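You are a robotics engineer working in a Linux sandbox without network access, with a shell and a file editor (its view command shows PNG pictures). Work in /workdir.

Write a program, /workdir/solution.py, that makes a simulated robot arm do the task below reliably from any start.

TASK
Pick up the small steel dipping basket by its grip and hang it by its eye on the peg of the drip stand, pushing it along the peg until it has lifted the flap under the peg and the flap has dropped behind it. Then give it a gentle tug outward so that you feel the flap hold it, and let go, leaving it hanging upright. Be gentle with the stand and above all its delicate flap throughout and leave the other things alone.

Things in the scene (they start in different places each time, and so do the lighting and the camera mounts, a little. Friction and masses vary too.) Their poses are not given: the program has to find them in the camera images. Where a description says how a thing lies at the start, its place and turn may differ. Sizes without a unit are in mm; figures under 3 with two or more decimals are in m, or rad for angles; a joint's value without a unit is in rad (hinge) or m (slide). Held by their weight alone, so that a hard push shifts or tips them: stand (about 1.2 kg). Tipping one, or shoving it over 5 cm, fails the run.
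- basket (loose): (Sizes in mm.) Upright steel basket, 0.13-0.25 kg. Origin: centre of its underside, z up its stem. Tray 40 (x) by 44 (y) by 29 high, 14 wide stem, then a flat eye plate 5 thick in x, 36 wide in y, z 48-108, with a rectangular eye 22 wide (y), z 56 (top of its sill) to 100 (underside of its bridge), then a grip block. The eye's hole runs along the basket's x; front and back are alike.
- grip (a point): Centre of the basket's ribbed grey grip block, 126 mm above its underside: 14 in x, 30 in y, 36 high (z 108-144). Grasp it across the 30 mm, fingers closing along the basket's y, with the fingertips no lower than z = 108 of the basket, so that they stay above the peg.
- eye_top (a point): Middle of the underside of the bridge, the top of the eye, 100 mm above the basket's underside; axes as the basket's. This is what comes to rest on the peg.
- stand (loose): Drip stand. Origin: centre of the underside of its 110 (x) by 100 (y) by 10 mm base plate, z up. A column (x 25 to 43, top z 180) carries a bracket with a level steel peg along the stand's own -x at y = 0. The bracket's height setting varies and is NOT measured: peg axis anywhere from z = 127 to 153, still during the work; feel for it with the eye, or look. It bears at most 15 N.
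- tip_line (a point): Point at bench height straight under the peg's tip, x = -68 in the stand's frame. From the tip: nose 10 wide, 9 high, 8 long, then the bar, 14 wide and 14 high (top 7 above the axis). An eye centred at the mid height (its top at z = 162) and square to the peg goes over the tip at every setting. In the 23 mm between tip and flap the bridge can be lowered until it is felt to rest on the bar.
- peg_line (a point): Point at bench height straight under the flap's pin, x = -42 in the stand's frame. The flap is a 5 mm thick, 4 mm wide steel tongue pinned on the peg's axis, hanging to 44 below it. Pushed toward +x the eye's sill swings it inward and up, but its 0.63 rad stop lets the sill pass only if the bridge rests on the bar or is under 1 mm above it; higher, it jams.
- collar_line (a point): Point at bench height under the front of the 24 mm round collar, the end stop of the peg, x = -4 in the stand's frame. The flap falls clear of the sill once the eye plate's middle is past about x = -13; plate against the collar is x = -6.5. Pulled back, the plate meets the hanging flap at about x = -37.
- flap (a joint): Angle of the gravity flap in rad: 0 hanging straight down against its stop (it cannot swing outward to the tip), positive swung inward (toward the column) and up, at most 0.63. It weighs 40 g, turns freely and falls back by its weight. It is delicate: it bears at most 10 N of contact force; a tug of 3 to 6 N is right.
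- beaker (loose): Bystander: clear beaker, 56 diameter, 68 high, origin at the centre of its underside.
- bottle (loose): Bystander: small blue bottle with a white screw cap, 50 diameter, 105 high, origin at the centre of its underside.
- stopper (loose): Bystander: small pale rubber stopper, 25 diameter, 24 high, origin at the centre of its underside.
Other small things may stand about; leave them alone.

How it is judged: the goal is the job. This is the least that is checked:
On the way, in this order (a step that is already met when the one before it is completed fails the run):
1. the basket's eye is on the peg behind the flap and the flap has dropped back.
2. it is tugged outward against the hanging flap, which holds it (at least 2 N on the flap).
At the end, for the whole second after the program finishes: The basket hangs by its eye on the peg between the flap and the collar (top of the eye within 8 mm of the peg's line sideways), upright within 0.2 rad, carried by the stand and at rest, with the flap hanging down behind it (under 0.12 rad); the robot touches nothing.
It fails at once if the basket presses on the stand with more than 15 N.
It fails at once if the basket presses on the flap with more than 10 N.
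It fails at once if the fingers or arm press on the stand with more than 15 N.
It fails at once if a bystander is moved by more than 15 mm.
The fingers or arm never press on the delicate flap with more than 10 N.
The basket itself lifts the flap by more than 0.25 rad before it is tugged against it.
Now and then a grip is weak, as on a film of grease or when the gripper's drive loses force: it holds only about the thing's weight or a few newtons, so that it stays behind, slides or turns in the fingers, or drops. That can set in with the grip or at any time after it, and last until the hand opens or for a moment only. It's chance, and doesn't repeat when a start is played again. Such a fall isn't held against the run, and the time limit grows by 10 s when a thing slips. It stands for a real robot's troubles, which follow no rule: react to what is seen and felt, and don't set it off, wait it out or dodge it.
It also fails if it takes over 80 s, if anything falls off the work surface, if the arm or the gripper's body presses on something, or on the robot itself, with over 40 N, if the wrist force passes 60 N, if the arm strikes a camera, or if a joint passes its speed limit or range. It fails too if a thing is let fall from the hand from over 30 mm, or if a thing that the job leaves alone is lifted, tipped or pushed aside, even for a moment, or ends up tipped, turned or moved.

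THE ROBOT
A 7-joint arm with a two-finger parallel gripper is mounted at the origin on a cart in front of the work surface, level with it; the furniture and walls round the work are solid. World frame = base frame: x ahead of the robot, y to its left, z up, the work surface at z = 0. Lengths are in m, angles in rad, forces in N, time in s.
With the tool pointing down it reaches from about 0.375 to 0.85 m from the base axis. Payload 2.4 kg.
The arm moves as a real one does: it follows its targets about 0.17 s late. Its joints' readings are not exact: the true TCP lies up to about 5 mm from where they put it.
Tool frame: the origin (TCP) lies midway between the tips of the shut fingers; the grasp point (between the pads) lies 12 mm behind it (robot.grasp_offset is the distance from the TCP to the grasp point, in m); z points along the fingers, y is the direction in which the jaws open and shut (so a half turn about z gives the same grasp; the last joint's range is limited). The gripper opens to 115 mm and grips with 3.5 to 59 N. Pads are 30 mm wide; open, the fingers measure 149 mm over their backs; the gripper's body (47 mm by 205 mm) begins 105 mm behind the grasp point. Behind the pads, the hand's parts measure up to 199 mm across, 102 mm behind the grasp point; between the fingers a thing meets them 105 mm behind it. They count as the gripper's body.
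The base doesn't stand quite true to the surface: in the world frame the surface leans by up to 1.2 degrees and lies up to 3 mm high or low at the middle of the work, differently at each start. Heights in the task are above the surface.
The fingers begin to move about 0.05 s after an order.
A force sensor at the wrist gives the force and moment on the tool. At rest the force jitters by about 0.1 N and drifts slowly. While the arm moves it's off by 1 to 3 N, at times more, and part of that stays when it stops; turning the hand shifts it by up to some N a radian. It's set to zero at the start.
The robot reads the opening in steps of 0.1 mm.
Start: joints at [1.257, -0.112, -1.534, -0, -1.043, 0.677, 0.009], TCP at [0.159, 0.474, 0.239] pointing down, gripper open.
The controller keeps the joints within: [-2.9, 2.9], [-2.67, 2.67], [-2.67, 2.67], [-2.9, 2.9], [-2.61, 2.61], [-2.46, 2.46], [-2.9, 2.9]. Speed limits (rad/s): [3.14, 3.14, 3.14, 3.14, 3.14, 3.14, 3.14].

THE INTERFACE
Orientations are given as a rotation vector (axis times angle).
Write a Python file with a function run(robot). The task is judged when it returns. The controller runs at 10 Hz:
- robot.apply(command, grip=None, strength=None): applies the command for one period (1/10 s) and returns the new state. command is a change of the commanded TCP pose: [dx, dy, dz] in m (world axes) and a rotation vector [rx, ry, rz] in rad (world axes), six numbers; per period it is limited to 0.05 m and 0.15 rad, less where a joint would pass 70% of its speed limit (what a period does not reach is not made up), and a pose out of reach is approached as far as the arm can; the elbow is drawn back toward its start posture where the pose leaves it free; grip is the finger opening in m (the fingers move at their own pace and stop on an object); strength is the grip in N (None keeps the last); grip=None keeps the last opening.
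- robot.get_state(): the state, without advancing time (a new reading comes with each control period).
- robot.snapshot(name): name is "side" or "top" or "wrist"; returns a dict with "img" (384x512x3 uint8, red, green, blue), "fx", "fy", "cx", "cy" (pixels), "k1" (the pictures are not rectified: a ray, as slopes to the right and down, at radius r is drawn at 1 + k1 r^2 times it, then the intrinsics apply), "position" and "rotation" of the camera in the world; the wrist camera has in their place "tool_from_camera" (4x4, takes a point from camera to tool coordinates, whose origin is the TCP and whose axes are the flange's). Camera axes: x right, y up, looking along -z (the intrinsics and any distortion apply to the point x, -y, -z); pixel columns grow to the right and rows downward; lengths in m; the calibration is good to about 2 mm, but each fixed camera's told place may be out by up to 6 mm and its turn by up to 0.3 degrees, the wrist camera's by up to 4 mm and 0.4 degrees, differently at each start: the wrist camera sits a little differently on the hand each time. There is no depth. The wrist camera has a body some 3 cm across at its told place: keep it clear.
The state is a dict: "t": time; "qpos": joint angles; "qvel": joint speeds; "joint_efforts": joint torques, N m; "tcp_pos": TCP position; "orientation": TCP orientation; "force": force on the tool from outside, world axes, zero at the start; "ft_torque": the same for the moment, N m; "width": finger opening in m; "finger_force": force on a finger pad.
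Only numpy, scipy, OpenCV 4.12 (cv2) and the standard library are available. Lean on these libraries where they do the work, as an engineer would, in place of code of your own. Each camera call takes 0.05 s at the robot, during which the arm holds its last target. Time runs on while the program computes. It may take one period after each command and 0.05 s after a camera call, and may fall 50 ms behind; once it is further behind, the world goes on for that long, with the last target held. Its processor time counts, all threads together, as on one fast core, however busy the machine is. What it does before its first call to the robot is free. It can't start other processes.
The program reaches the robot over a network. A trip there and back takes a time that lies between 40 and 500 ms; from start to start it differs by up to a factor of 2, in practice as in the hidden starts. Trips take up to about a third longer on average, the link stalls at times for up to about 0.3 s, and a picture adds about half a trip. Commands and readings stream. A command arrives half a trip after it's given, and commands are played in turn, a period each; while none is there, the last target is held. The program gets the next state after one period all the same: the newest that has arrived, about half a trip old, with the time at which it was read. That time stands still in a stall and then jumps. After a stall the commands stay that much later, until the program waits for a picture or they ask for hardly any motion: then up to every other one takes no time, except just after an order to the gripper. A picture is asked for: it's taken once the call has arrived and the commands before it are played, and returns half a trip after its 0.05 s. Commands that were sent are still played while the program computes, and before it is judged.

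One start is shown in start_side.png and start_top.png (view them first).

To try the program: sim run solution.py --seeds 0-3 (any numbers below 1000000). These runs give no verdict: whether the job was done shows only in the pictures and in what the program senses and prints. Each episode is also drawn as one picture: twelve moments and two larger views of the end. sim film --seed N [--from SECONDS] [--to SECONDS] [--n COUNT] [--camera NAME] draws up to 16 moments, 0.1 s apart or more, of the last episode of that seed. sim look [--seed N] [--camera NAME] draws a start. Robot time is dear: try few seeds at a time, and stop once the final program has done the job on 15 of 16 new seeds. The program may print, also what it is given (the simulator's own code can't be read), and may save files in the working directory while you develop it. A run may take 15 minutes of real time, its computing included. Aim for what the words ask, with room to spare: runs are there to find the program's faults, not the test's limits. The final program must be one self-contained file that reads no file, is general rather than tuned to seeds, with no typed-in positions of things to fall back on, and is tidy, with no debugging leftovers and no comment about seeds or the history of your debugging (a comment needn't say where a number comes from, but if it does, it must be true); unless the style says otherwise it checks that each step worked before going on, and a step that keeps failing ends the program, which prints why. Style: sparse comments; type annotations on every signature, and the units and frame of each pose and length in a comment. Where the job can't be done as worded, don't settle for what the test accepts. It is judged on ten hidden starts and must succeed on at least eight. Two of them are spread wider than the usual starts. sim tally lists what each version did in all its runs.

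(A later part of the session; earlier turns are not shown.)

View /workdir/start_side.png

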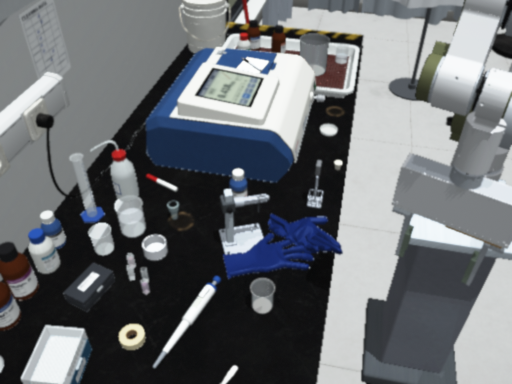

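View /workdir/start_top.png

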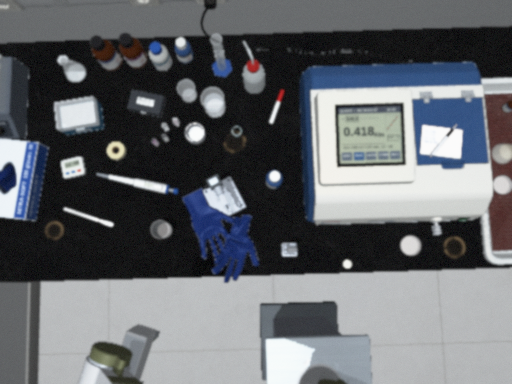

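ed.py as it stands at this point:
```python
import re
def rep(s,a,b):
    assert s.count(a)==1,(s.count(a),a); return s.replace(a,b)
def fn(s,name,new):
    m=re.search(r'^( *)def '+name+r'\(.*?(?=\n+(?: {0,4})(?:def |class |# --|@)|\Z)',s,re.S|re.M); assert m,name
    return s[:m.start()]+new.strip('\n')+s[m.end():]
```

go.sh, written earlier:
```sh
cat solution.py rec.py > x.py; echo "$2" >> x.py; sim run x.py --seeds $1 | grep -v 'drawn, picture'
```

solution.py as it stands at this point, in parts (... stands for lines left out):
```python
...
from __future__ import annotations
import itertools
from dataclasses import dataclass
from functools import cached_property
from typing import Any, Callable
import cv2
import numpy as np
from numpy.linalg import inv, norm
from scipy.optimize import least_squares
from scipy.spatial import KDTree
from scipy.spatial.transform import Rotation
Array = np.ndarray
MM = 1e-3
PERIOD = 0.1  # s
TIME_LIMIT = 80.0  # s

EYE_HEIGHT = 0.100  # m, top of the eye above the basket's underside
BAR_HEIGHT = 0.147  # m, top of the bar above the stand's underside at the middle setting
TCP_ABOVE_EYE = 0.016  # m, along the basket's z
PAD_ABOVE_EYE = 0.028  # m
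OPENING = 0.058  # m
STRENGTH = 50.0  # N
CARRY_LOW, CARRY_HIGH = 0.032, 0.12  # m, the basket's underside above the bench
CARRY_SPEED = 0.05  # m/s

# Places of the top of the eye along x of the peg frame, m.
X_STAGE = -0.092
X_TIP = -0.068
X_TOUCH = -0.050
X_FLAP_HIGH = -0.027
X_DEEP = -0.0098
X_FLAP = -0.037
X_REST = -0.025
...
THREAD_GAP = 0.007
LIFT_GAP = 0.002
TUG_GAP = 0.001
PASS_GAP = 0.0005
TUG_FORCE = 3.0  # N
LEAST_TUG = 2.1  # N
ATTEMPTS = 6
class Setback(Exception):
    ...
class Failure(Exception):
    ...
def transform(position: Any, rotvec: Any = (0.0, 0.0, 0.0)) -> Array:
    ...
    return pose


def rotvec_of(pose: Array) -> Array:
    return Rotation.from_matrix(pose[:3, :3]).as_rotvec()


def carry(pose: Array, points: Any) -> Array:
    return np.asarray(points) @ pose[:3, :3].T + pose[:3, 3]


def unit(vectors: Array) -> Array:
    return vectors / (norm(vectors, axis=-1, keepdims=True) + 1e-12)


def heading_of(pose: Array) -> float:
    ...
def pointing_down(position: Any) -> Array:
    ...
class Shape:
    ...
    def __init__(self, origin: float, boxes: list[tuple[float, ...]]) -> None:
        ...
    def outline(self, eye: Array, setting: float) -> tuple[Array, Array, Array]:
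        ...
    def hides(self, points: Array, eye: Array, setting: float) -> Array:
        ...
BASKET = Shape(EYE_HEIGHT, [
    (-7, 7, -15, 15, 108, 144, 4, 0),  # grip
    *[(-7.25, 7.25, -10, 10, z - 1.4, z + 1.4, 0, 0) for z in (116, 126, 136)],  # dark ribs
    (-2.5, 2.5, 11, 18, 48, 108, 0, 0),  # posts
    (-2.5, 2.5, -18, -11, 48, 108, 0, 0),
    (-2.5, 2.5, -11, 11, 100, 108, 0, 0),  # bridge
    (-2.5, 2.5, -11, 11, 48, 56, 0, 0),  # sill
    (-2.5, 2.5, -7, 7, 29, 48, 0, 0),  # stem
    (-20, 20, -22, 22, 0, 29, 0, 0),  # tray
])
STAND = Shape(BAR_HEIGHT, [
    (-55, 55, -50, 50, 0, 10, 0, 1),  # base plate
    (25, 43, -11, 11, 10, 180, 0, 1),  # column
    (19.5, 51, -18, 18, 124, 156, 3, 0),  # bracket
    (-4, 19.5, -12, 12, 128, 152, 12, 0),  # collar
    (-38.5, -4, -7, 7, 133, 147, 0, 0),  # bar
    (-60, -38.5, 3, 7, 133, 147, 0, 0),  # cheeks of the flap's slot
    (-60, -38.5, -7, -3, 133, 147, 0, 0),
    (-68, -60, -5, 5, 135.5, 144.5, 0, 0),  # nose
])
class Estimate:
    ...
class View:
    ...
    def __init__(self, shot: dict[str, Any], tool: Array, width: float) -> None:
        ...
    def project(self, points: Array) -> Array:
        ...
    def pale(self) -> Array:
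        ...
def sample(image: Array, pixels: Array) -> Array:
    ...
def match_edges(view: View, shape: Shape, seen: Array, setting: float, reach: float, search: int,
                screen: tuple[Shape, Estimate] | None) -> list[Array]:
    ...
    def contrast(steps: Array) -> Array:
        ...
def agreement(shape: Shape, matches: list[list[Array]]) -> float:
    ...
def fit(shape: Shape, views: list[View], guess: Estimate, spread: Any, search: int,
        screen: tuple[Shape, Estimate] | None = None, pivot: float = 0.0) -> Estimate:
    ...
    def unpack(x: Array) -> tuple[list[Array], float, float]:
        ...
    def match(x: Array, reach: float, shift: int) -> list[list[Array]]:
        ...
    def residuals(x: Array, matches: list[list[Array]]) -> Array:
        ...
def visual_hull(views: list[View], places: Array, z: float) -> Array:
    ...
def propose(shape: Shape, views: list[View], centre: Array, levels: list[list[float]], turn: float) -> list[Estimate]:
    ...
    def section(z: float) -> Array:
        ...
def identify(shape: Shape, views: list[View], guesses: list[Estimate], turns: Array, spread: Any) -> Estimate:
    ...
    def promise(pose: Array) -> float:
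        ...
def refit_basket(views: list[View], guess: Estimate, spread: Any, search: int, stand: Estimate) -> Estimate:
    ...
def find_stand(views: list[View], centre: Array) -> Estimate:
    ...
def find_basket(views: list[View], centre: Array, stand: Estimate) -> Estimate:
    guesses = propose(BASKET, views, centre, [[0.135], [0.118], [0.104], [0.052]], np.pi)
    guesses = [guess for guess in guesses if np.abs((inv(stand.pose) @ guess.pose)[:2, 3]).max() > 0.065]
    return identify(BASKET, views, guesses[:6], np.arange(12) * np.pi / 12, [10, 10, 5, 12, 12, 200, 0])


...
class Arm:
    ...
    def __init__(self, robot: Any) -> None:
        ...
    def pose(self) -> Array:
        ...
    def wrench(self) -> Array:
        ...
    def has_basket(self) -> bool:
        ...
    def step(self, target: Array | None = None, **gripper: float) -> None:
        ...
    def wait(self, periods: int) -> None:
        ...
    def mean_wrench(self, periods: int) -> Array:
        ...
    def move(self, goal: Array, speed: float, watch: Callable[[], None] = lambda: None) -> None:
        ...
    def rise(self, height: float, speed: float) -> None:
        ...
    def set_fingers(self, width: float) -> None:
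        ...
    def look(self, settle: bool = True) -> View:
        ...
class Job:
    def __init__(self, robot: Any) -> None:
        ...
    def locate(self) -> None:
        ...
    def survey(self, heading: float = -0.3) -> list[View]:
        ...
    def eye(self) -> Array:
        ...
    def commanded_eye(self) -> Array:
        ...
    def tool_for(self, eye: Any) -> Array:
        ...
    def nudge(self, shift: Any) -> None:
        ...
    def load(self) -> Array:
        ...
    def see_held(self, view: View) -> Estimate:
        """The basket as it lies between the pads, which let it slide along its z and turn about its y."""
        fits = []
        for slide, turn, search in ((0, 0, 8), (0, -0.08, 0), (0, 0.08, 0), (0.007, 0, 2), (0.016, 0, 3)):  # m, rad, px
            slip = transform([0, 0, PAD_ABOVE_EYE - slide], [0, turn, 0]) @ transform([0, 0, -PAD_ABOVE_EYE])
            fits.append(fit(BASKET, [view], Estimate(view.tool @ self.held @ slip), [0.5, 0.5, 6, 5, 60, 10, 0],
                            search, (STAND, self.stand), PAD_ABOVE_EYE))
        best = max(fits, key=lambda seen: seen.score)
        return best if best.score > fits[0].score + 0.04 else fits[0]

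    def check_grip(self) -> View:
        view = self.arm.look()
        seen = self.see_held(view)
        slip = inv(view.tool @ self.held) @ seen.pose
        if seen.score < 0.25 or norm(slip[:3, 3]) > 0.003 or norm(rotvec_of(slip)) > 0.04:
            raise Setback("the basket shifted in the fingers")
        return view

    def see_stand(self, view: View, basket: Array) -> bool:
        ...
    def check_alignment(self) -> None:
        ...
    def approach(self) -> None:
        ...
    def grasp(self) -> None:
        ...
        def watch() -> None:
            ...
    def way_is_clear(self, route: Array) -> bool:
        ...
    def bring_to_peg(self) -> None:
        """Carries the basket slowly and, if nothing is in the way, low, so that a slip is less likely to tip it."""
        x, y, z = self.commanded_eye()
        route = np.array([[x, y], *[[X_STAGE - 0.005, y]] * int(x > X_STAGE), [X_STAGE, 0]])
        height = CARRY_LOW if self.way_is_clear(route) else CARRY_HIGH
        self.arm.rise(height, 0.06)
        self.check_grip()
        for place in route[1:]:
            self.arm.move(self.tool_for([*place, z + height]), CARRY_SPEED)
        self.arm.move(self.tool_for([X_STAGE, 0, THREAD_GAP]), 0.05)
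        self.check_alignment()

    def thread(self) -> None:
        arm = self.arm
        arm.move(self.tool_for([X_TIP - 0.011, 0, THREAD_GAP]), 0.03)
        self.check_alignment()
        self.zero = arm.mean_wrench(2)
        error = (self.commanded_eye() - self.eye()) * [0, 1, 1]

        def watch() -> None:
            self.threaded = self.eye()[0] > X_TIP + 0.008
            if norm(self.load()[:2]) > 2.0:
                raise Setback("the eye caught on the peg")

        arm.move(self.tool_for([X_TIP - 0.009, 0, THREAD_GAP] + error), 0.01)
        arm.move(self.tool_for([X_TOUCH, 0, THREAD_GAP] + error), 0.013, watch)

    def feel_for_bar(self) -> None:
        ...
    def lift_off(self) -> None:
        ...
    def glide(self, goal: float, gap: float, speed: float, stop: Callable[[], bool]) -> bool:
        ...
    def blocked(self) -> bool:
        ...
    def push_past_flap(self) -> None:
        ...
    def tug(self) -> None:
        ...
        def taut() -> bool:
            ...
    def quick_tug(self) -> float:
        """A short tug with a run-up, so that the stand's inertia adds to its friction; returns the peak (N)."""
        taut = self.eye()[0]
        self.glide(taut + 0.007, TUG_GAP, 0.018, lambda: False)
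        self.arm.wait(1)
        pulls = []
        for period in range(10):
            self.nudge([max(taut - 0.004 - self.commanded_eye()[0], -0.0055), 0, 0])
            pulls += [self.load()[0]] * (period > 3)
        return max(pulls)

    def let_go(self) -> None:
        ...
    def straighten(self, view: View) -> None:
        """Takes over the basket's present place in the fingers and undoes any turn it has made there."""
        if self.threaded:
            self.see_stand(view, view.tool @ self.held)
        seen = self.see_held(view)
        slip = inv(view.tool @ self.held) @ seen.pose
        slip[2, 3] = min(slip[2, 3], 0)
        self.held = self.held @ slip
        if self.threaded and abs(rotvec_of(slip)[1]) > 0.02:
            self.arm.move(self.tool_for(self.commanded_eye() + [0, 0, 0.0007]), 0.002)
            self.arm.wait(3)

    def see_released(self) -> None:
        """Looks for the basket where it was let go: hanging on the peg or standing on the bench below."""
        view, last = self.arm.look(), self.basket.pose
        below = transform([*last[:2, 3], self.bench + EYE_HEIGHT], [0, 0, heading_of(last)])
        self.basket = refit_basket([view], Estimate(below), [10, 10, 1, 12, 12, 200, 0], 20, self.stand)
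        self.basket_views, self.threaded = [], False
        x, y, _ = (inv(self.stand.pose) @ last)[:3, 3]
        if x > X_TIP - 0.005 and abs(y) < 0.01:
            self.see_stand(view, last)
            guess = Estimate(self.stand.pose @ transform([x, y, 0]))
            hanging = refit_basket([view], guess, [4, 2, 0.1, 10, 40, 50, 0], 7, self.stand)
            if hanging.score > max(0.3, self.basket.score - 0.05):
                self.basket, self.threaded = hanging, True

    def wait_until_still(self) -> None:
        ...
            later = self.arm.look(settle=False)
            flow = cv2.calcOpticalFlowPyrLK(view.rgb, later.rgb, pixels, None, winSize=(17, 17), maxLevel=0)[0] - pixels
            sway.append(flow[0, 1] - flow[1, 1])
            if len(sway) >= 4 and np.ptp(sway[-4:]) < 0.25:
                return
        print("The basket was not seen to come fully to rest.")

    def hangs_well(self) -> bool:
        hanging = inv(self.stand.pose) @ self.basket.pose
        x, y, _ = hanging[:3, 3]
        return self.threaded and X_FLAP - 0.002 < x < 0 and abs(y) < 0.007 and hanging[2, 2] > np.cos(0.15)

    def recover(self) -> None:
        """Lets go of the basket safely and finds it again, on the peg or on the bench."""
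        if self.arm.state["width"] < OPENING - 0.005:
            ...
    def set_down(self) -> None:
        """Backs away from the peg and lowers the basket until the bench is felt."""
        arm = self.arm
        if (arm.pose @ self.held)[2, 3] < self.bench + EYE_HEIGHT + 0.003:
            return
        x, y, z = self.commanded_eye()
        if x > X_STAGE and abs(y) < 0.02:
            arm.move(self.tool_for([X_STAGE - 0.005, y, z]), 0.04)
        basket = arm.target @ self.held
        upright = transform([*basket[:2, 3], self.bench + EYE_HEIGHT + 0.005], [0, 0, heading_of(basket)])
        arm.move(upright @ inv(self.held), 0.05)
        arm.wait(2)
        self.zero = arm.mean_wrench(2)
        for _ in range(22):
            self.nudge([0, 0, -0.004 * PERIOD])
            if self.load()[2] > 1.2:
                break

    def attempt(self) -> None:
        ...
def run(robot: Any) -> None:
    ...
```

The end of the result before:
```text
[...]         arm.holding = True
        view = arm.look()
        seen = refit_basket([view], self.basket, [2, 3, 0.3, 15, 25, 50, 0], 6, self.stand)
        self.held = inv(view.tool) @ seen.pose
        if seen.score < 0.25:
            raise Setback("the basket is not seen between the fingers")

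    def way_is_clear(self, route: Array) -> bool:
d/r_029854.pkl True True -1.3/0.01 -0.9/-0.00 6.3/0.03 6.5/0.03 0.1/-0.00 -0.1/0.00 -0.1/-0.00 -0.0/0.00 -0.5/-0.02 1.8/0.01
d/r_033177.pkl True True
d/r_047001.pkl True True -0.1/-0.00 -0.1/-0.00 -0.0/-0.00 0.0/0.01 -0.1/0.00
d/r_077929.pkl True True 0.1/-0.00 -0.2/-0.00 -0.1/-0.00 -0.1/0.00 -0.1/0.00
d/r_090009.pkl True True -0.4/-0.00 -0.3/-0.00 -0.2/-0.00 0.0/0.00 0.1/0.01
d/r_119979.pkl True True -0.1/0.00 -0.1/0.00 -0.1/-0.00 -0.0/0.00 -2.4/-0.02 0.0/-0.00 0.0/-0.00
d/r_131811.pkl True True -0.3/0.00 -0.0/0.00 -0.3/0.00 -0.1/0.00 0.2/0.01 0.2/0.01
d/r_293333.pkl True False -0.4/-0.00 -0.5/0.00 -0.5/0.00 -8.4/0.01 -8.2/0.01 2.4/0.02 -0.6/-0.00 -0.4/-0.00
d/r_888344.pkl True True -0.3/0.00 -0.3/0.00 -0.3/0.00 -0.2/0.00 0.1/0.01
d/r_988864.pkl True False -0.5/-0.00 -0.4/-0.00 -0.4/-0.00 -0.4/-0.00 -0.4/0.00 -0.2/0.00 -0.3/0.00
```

```bash
cd /workdir; sed -i 's/(0.016, 0, 3)):  # m, rad, px/(0.016, 0, 3)):  # m, rad/' solution.py; awk 'length>120' solution.py; bash go.sh 100-107
```

```text
seed 100: ran (52.03 s, 1.73 s of it while the program computed)
  peaks (forces smoothed over 0.04 s; joint_speed as a share of its limit): {'wrist_N': 4.03, 'joint_speed': 0.45}
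  printed:
      . locate 7.5 stand [0.662 0.242 0.155] 0.38 0.67 basket [0.428 0.099] 0.56
      . lift_off 29.8 bar 1.9
      . feel_for_bar 29.8 eye [-49.8   0.2   3. ] load [-0.3 -0.4 -0.3] [0.7 0.2 4.2]
      . push_past_flap 37.9 eye [-9.8  0.2  0.5] load [-0.3 -0.5 -0.3] [0.6 0.2 0.6]
    Pull on the flap: 2.3 N steady, 2.7 N at most.
      . tug 46.0 eye [-29.6  -0.2   0.2] load [-0.3 -0.6 -0.6] [2.9 0.4 2.8]
      . see_released 48.9 [-24.6  -0.2  -0. ] [-0.001 -0.008  0.003] 0.58
    The basket hangs behind the flap.
    saved d/r_015822.pkl
seed 101: ran (51.55 s, 0.97 s of it while the program computed)
  peaks (forces smoothed over 0.04 s; joint_speed as a share of its limit): {'wrist_N': 3.26, 'joint_speed': 0.48}
  printed:
      . locate 7.2 stand [0.606 0.31  0.138] 0.69 0.62 basket [0.454 0.244] 0.56
      . lift_off 28.4 bar -2.9
      . feel_for_bar 28.4 eye [-49.9  -0.   -1.9] load [-0.1 -0.3 -0.2] [0.6 0.2 1.4]
      . push_past_flap 36.4 eye [-9.9  0.1  0.5] load [-0.1 -0.3 -0.5] [0.6 0.4 0.3]
    Pull on the flap: 2.1 N steady, 2.5 N at most.
      . tug 44.6 eye [-27.4  -0.6   0.4] load [-0.3 -0.4 -0.6] [2.7 0.3 0.6]
      . see_released 47.0 [-24.   -0.1  -0. ] [ 0.004  0.014 -0.001] 0.63
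    The basket hangs behind the flap.
    saved d/r_126539.pkl
seed 102: ran (52.03 s, 0.99 s of it while the program computed)
  peaks (forces smoothed over 0.04 s; joint_speed as a share of its limit): {'wrist_N': 3.49, 'joint_speed': 0.5}
  printed:
      . locate 7.2 stand [0.513 0.362 0.148] 0.53 0.64 basket [0.444 0.139] 0.56
      . lift_off 30.2 bar -2.2
      . feel_for_bar 30.2 eye [-50.   -0.   -1.3] load [-0.5 -0.3 -0.3] [0.3 0.5 2.8]
      . push_past_flap 38.2 eye [-10.    0.1   0.5] load [-0.6 -0.3 -0.5] [0.2 0.4 0.3]
    Pull on the flap: 2.6 N steady, 2.6 N at most.
      . tug 46.4 eye [-28.8   1.1   0.1] load [-0.9 -0.4 -1.1] [2.9 0.7 2.1]
      . see_released 49.2 [-23.5   0.3  -0. ] [0.002 0.008 0.007] 0.58
    The basket hangs behind the flap.
    saved d/r_038146.pkl
seed 103: ran (59.73 s, 1.27 s of it while the program computed)
  peaks (forces smoothed over 0.04 s; joint_speed as a share of its limit): {'wrist_N': 3.45, 'joint_speed': 0.49}
  printed:
      . locate 8.0 stand [0.548 0.289 0.15 ] 0.83 0.60 basket [ 0.426 -0.018] 0.60
    Setback at 13.5 s: the grip lost its force.
      . see_released 16.2 [-309.2 -120.8  -56.5] [-0.003  0.     0.013] 0.62
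      . lift_off 37.5 bar 0.5
      . feel_for_bar 37.5 eye [-50.2   0.    1. ] load [-0.3 -0.3 -0.3] [0.4 0.3 3.5]
      . push_past_flap 45.6 eye [-10.1  -0.    0.5] load [-0.4 -0.3 -0.4] [0.4 0.5 0.4]
    Pull on the flap: 2.8 N steady, 2.8 N at most.
      . tug 53.9 eye [-28.8  -0.2   0.1] load [-0.4 -0.7 -0.9] [3.5 0.5 1.1]
      . see_released 56.7 [-23.8   0.   -0. ] [ 0.     0.003 -0.018] 0.53
    The basket hangs behind the flap.
    saved d/r_126372.pkl
seed 104: ran (56.88 s, 1.17 s of it while the program computed)
  peaks (forces smoothed over 0.04 s; joint_speed as a share of its limit): {'wrist_N': 3.61, 'joint_speed': 0.49}
  printed:
      . locate 7.4 stand [0.572 0.325 0.144] 0.43 0.66 basket [0.459 0.047] 0.60
    Setback at 12.6 s: the grip lost its force.
      . see_released 15.3 [-219.2 -204.4  -42.5] [-0.005  0.    -0.641] 0.56
      . lift_off 35.3 bar 1.9
      . feel_for_bar 35.3 eye [-50.1  -0.    2.3] load [-0.5 -0.3 -0.2] [0.5 0.5 3.5]
      . push_past_flap 43.3 eye [-9.8 -0.   0.5] load [-0.3 -0.1 -0.4] [0.7 0.5 0.3]
    Pull on the flap: 2.8 N steady, 3.0 N at most.
      . tug 51.0 eye [-28.4   0.7   0. ] load [-0.2 -0.3 -0.7] [3.3 0.5 2.2]
      . see_released 53.8 [-25.    0.2  -0. ] [-0.003 -0.013 -0.007] 0.54
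    The basket hangs behind the flap.
    saved d/r_982848.pkl
seed 105: ran (49.69 s, 2.0 s of it while the program computed)
  peaks (forces smoothed over 0.04 s; joint_speed as a share of its limit): {'wrist_N': 2.81, 'joint_speed': 0.5}
  printed:
      . locate 7.2 stand [0.641 0.233 0.157] 0.84 0.73 basket [0.528 0.088] 0.54
      . lift_off 26.9 bar 2.1
      . feel_for_bar 26.9 eye [-50.    0.1   3. ] load [-0.3 -0.6 -0.3] [0.3 0.1 2.1]
      . push_past_flap 34.9 eye [-10.   -0.    0.5] load [-0.5 -0.6 -0.5] [0.2 0.1 0.2]
    Pull on the flap: 2.1 N steady, 2.3 N at most.
      . tug 44.1 eye [-28.    0.    0.3] load [-0.2 -0.9 -0.7] [2.7 0.2 0.6]
      . see_released 46.8 [-24.8   0.2  -0. ] [0.001 0.017 0.001] 0.53
    The basket hangs behind the flap.
    saved d/r_019543.pkl
seed 106: ran (57.18 s, 1.06 s of it while the program computed)
  peaks (forces smoothed over 0.04 s; joint_speed as a share of its limit): {'wrist_N': 3.35, 'joint_speed': 0.47}
  printed:
      . locate 7.7 stand [0.551 0.258 0.156] 0.61 0.68 basket [0.475 0.073] 0.66
    Setback at 14.5 s: the grip lost its force.
      . see_released 17.2 [-168.7 -106.6  -58.5] [0.011 0.002 1.542] 0.62
      . lift_off 35.3 bar 0.8
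      . feel_for_bar 35.3 eye [-50.    0.1   1.2] load [-0.7 -0.2 -0.4] [0.3 0.4 3.1]
      . push_past_flap 43.5 eye [-9.8  0.1  0.5] load [-0.5 -0.3 -0.7] [0.3 0.4 0.2]
    Pull on the flap: 2.4 N steady, 2.7 N at most.
      . tug 51.7 eye [-27.9  -0.8   0.3] load [-0.3 -0.3 -0.8] [2.9 0.6 1.5]
      . see_released 54.4 [-24.2   0.1  -0. ] [ 0.003  0.006 -0.009] 0.59
    The basket hangs behind the flap.
    saved d/r_013269.pkl
seed 107: ran (52.18 s, 1.01 s of it while the program computed)
  peaks (forces smoothed over 0.04 s; joint_speed as a share of its limit): {'wrist_N': 4.1, 'joint_speed': 0.49}
  printed:
      . locate 7.2 stand [0.54  0.223 0.146] 0.77 0.65 basket [0.448 0.009] 0.59
      . lift_off 30.8 bar -2.2
      . feel_for_bar 30.8 eye [-50.2   0.1  -1.8] load [-0.8 -0.2 -0.3] [0.4 0.4 3.2]
      . push_past_flap 39.1 eye [-10.    0.    0.5] load [-0.4 -0.2 -0.5] [0.2 0.4 0.5]
    Pull on the flap: 2.4 N steady, 2.9 N at most.
      . tug 47.1 eye [-29.5  -0.2   0. ] load [-1.  -0.7 -0.6] [2.9 0.8 2.2]
      . see_released 49.5 [-25.    0.4  -0. ] [ 0.003  0.004 -0.009] 0.56
    The basket hangs behind the flap.
    saved d/r_903784.pkl
8 run
```

```bash
cd /workdir; python3 - <<'E'
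from ed import *
s=open('solution.py').read()
s=rep(s,"    guesses = [guess for guess in guesses if np.abs((inv(stand.pose) @ guess.pose)[:2, 3]).max() > 0.065]\n","    guesses.sort(key=lambda guess: np.abs((inv(stand.pose) @ guess.pose)[:2, 3]).max() < 0.065)  # on the stand: last\n")
s=rep(s,'''    def hangs_well(self) -> bool:
        hanging = inv(self.stand.pose) @ self.basket.pose
''','''    def hangs_well(self) -> bool:
        hanging = inv(self.stand.pose) @ self.basket.pose  # m, peg frame
''')
s=rep(s,'''def carry(pose: Array, points: Any) -> Array:
''','''def carry(pose: Array, points: Any) -> Array:
    """Points (m) given in the frame `pose`, in that frame's parent."""
''')
s=rep(s,"slip = inv(view.tool @ self.held) @ seen.pose\n        if seen","slip = inv(view.tool @ self.held) @ seen.pose  # m, basket frame\n        if seen")
s=rep(s,"slip = inv(view.tool @ self.held) @ seen.pose\n        slip","slip = inv(view.tool @ self.held) @ seen.pose  # m, basket frame\n        slip")
s=rep(s,"        x, y, z = self.commanded_eye()\n        route","        x, y, z = self.commanded_eye()  # m, peg frame\n        route")
s=rep(s,"(self.commanded_eye() - self.eye()) * [0, 1, 1]\n","(self.commanded_eye() - self.eye()) * [0, 1, 1]  # m, peg frame\n")
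s=rep(s,"        taut = self.eye()[0]\n","        taut = self.eye()[0]  # m, peg frame\n")
s=rep(s,"PAD_ABOVE_EYE = 0.028  # m\n","PAD_ABOVE_EYE = 0.028  # m, along the basket's z\n")
s=rep(s,"[0, 0, heading_of(last)])\n","[0, 0, heading_of(last)])  # m, world frame\n")
s=rep(s,"        basket = arm.target @ self.held\n","        basket = arm.target @ self.held  # m, world frame\n")
open('solution.py','w').write(s)
E
awk 'length>120' solution.py; sim run solution.py --seeds 200-207
```

```text
seed 200: ran (50.93 s, 1.07 s of it while the program computed)
  peaks (forces smoothed over 0.04 s; joint_speed as a share of its limit): {'wrist_N': 3.82, 'joint_speed': 0.45}
  printed:
    Pull on the flap: 2.7 N steady, 3.3 N at most.
    The basket hangs behind the flap.
seed 201: ran (52.87 s, 1.02 s of it while the program computed)
  peaks (forces smoothed over 0.04 s; joint_speed as a share of its limit): {'wrist_N': 3.06, 'joint_speed': 0.48}
  printed:
    Pull on the flap: 2.1 N steady, 2.5 N at most.
    The basket hangs behind the flap.
seed 202: ran (48.48 s, 0.99 s of it while the program computed)
  peaks (forces smoothed over 0.04 s; joint_speed as a share of its limit): {'wrist_N': 4.0, 'joint_speed': 0.47}
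  printed:
    Pull on the flap: 2.5 N steady, 3.0 N at most.
    The basket hangs behind the flap.
seed 203: ran (50.73 s, 1.7 s of it while the program computed)
  peaks (forces smoothed over 0.04 s; joint_speed as a share of its limit): {'wrist_N': 3.62, 'joint_speed': 0.49}
  printed:
    Pull on the flap: 2.8 N steady, 3.0 N at most.
    The basket hangs behind the flap.
seed 204: ran (52.56 s, 1.12 s of it while the program computed)
  peaks (forces smoothed over 0.04 s; joint_speed as a share of its limit): {'wrist_N': 3.67, 'joint_speed': 0.48}
  printed:
    Pull on the flap: 2.6 N steady, 3.4 N at most.
    The basket hangs behind the flap.
seed 205: ran (49.27 s, 1.68 s of it while the program computed)
  peaks (forces smoothed over 0.04 s; joint_speed as a share of its limit): {'wrist_N': 3.53, 'joint_speed': 0.49}
  printed:
    Pull on the flap: 2.4 N steady, 3.1 N at most.
    The basket hangs behind the flap.
seed 206: ran (53.18 s, 1.69 s of it while the program computed)
  peaks (forces smoothed over 0.04 s; joint_speed as a share of its limit): {'wrist_N': 3.35, 'joint_speed': 0.47}
  printed:
    Pull on the flap: 2.2 N steady, 2.9 N at most.
    The basket hangs behind the flap.
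seed 207: ran (52.15 s, 1.62 s of it while the program computed)
  peaks (forces smoothed over 0.04 s; joint_speed as a share of its limit): {'wrist_N': 3.16, 'joint_speed': 0.49}
  printed:
    Pull on the flap: 2.5 N steady, 2.6 N at most.
    The basket hangs behind the flap.
seed 200 drawn, picture: /workdir/pics/film_40_200.png
seed 201 drawn, picture: /workdir/pics/film_40_201.png
seed 202 drawn, picture: /workdir/pics/film_40_202.png
seed 203 drawn, picture: /workdir/pics/film_40_203.png
seed 204 drawn, picture: /workdir/pics/film_40_204.png
seed 205 drawn, picture: /workdir/pics/film_40_205.png
seed 206 drawn, picture: /workdir/pics/film_40_206.png
seed 207 drawn, picture: /workdir/pics/film_40_207.png
8 run
```

```bash
cd /workdir; sim run solution.py --seeds 208-215 | grep -v drawn; python3 -c "
import cv2,glob,numpy as np
L=[cv2.imread(glob.glob(f'pics/film_*_{s}.png')[0])[675:,:600][60:400,130:470] for s in range(200,216)]
cv2.imwrite('m.png',np.vstack([np.hstack(L[i:i+4]) for i in range(0,16,4)]))"; sim film --seed 215 --from 30 --to 50 --n 12 --camera side; sim tally | tail -8
```

View /workdir/m.png

```text
seed 208: ran (62.73 s, 5.05 s of it while the program computed)
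  peaks (forces smoothed over 0.04 s; joint_speed as a share of its limit): {'wrist_N': 3.96, 'joint_speed': 0.53}
  printed:
    Pull on the flap: 2.7 N steady, 3.2 N at most.
    The basket hangs behind the flap.
seed 209: ran (49.14 s, 1.16 s of it while the program computed)
  peaks (forces smoothed over 0.04 s; joint_speed as a share of its limit): {'wrist_N': 3.94, 'joint_speed': 0.49}
  printed:
    Pull on the flap: 2.3 N steady, 2.4 N at most.
    The basket hangs behind the flap.
seed 210: ran (57.68 s, 1.23 s of it while the program computed)
  peaks (forces smoothed over 0.04 s; joint_speed as a share of its limit): {'wrist_N': 3.92, 'joint_speed': 0.47}
  printed:
    Setback at 15.6 s: the grip lost its force.
    Pull on the flap: 2.1 N steady, 2.5 N at most.
    The basket hangs behind the flap.
seed 211: ran (55.43 s, 1.61 s of it while the program computed)
  peaks (forces smoothed over 0.04 s; joint_speed as a share of its limit): {'wrist_N': 3.4, 'joint_speed': 0.48}
  printed:
    Setback at 14.7 s: the basket left the fingers.
    Pull on the flap: 2.6 N steady, 2.7 N at most.
    The basket hangs behind the flap.
seed 212: ran (53.28 s, 2.12 s of it while the program computed)
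  peaks (forces smoothed over 0.04 s; joint_speed as a share of its limit): {'wrist_N': 3.26, 'joint_speed': 0.49}
  printed:
    Pull on the flap: 2.5 N steady, 2.7 N at most.
    The basket hangs behind the flap.
seed 213: ran (55.21 s, 1.11 s of it while the program computed)
  peaks (forces smoothed over 0.04 s; joint_speed as a share of its limit): {'wrist_N': 3.59, 'joint_speed': 0.49}
  printed:
    Pull on the flap: 2.1 N steady, 2.5 N at most.
    The basket hangs behind the flap.
seed 214: ran (52.91 s, 1.02 s of it while the program computed)
  peaks (forces smoothed over 0.04 s; joint_speed as a share of its limit): {'wrist_N': 4.18, 'joint_speed': 0.49}
  printed:
    Pull on the flap: 2.4 N steady, 2.9 N at most.
    The basket hangs behind the flap.
seed 215: ran (52.42 s, 1.06 s of it while the program computed)
  peaks (forces smoothed over 0.04 s; joint_speed as a share of its limit): {'wrist_N': 3.32, 'joint_speed': 0.48}
  printed:
    Pull on the flap: 2.3 N steady, 2.7 N at most.
    The basket hangs behind the flap.
8 run
picture: /workdir/pics/part_0_215.png
version 10, x.py: 1 runs, on seeds 3; peak wrist force 4 N, highest fall 0 mm, largest shift of a thing to be left alone 0 mm
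version 11, x.py: 2 runs, on seeds 5-6; peak wrist force 22 N, highest fall 18 mm, largest shift of a thing to be left alone 0 mm
version 12, x.py: 4 runs, on seeds 10-13; peak wrist force 4 N, highest fall 0 mm, largest shift of a thing to be left alone 0 mm
version 13, x.py: 1 runs, on seeds 3; peak wrist force 4 N, highest fall 0 mm, largest shift of a thing to be left alone 0 mm
version 14, x.py: 1 runs, on seeds 14; peak wrist force 4 N, highest fall 47 mm, largest shift of a thing to be left alone 0 mm
version 15, x.py: 1 runs, on seeds 15; peak wrist force 4 N, highest fall 3 mm, largest shift of a thing to be left alone 0 mm
version 16, x.py: 8 runs, on seeds 100-107; peak wrist force 4 N, highest fall 0 mm, largest shift of a thing to be left alone 0 mm
version 17, solution.py as it stands: 16 runs, on seeds 200-215; peak wrist force 4 N, highest fall 2 mm, largest shift of a thing to be left alone 0 mm
```

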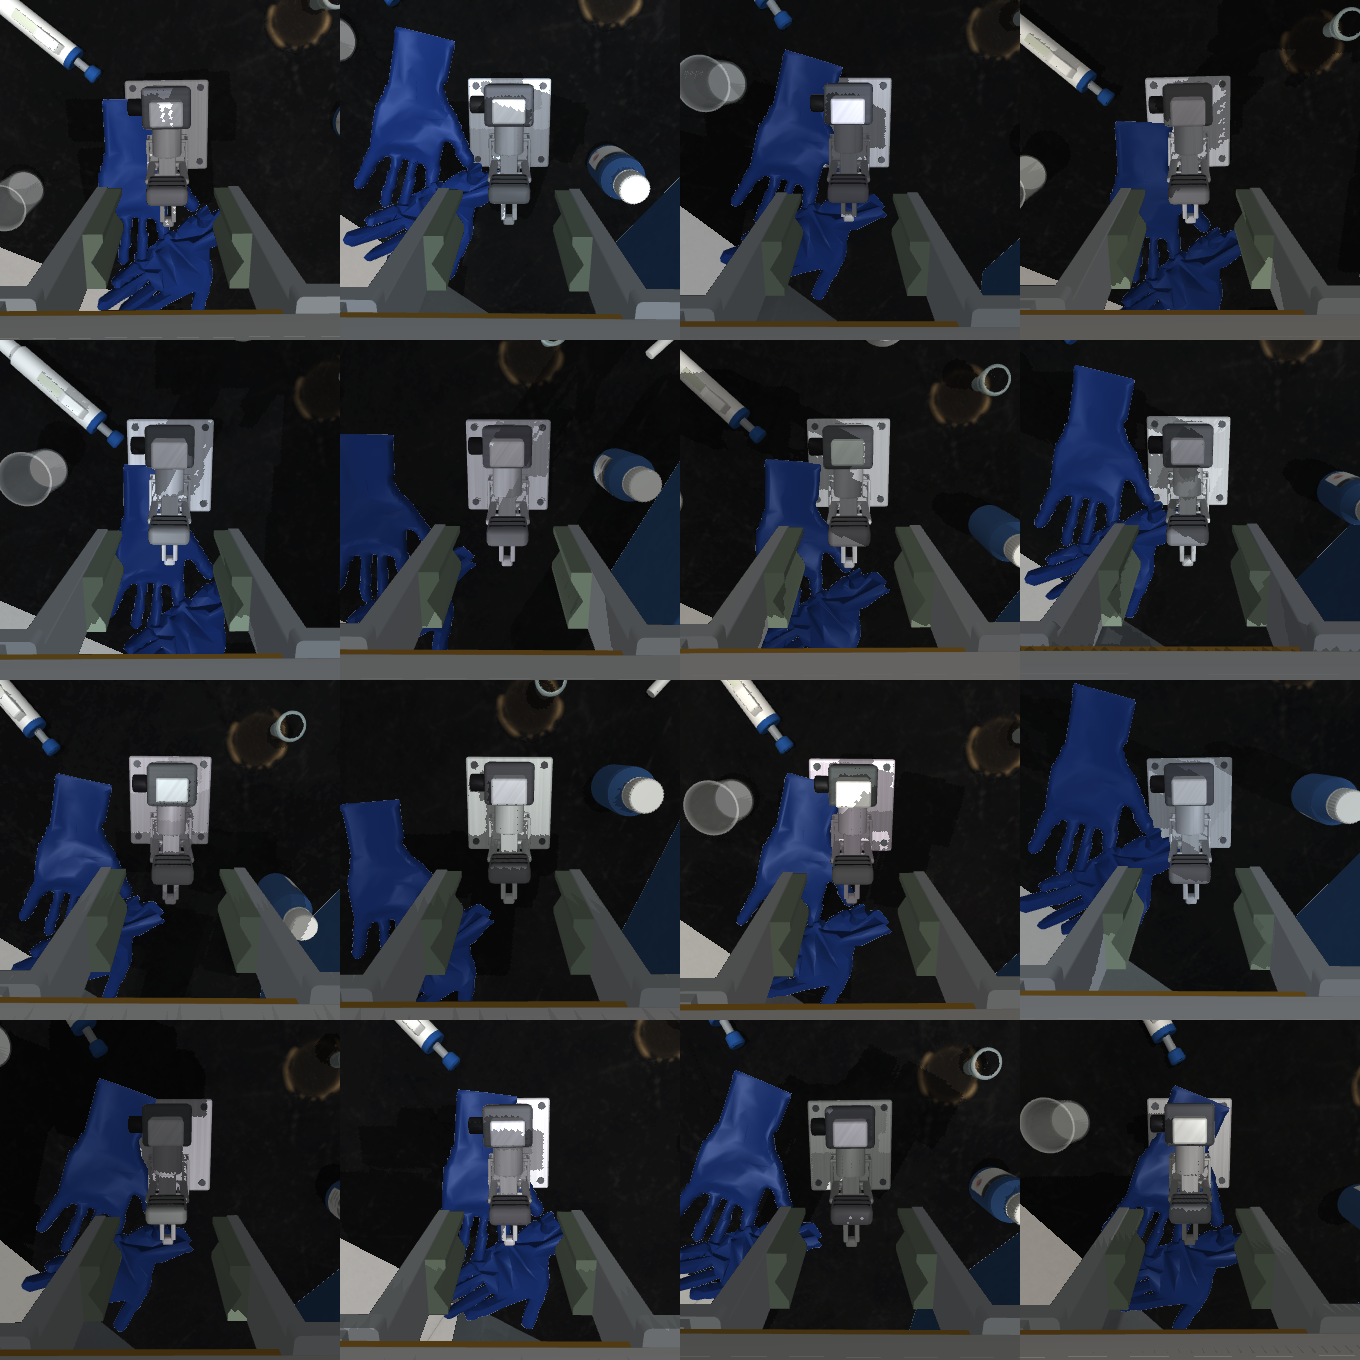

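```bash
cd /workdir; grep -niE 'dbg|seed|open\(|pickle' solution.py; python3 - <<'E'
import ast
t=ast.parse(open('solution.py').read())
print('unannotated:',[n.name for n in ast.walk(t) if isinstance(n,ast.FunctionDef) and (n.returns is None or any(a.annotation is None and a.arg!='self' for a in n.args.args))])
E
mkdir -p dev; mv $(ls *.py *.sh m*.png | grep -v '^solution.py$') d dev/; rm -rf __pycache__; ls; wc -l solution.py
```

```text
unannotated: []
dev
pics
solution.py
start_side.png
start_top.png
893 solution.py
```

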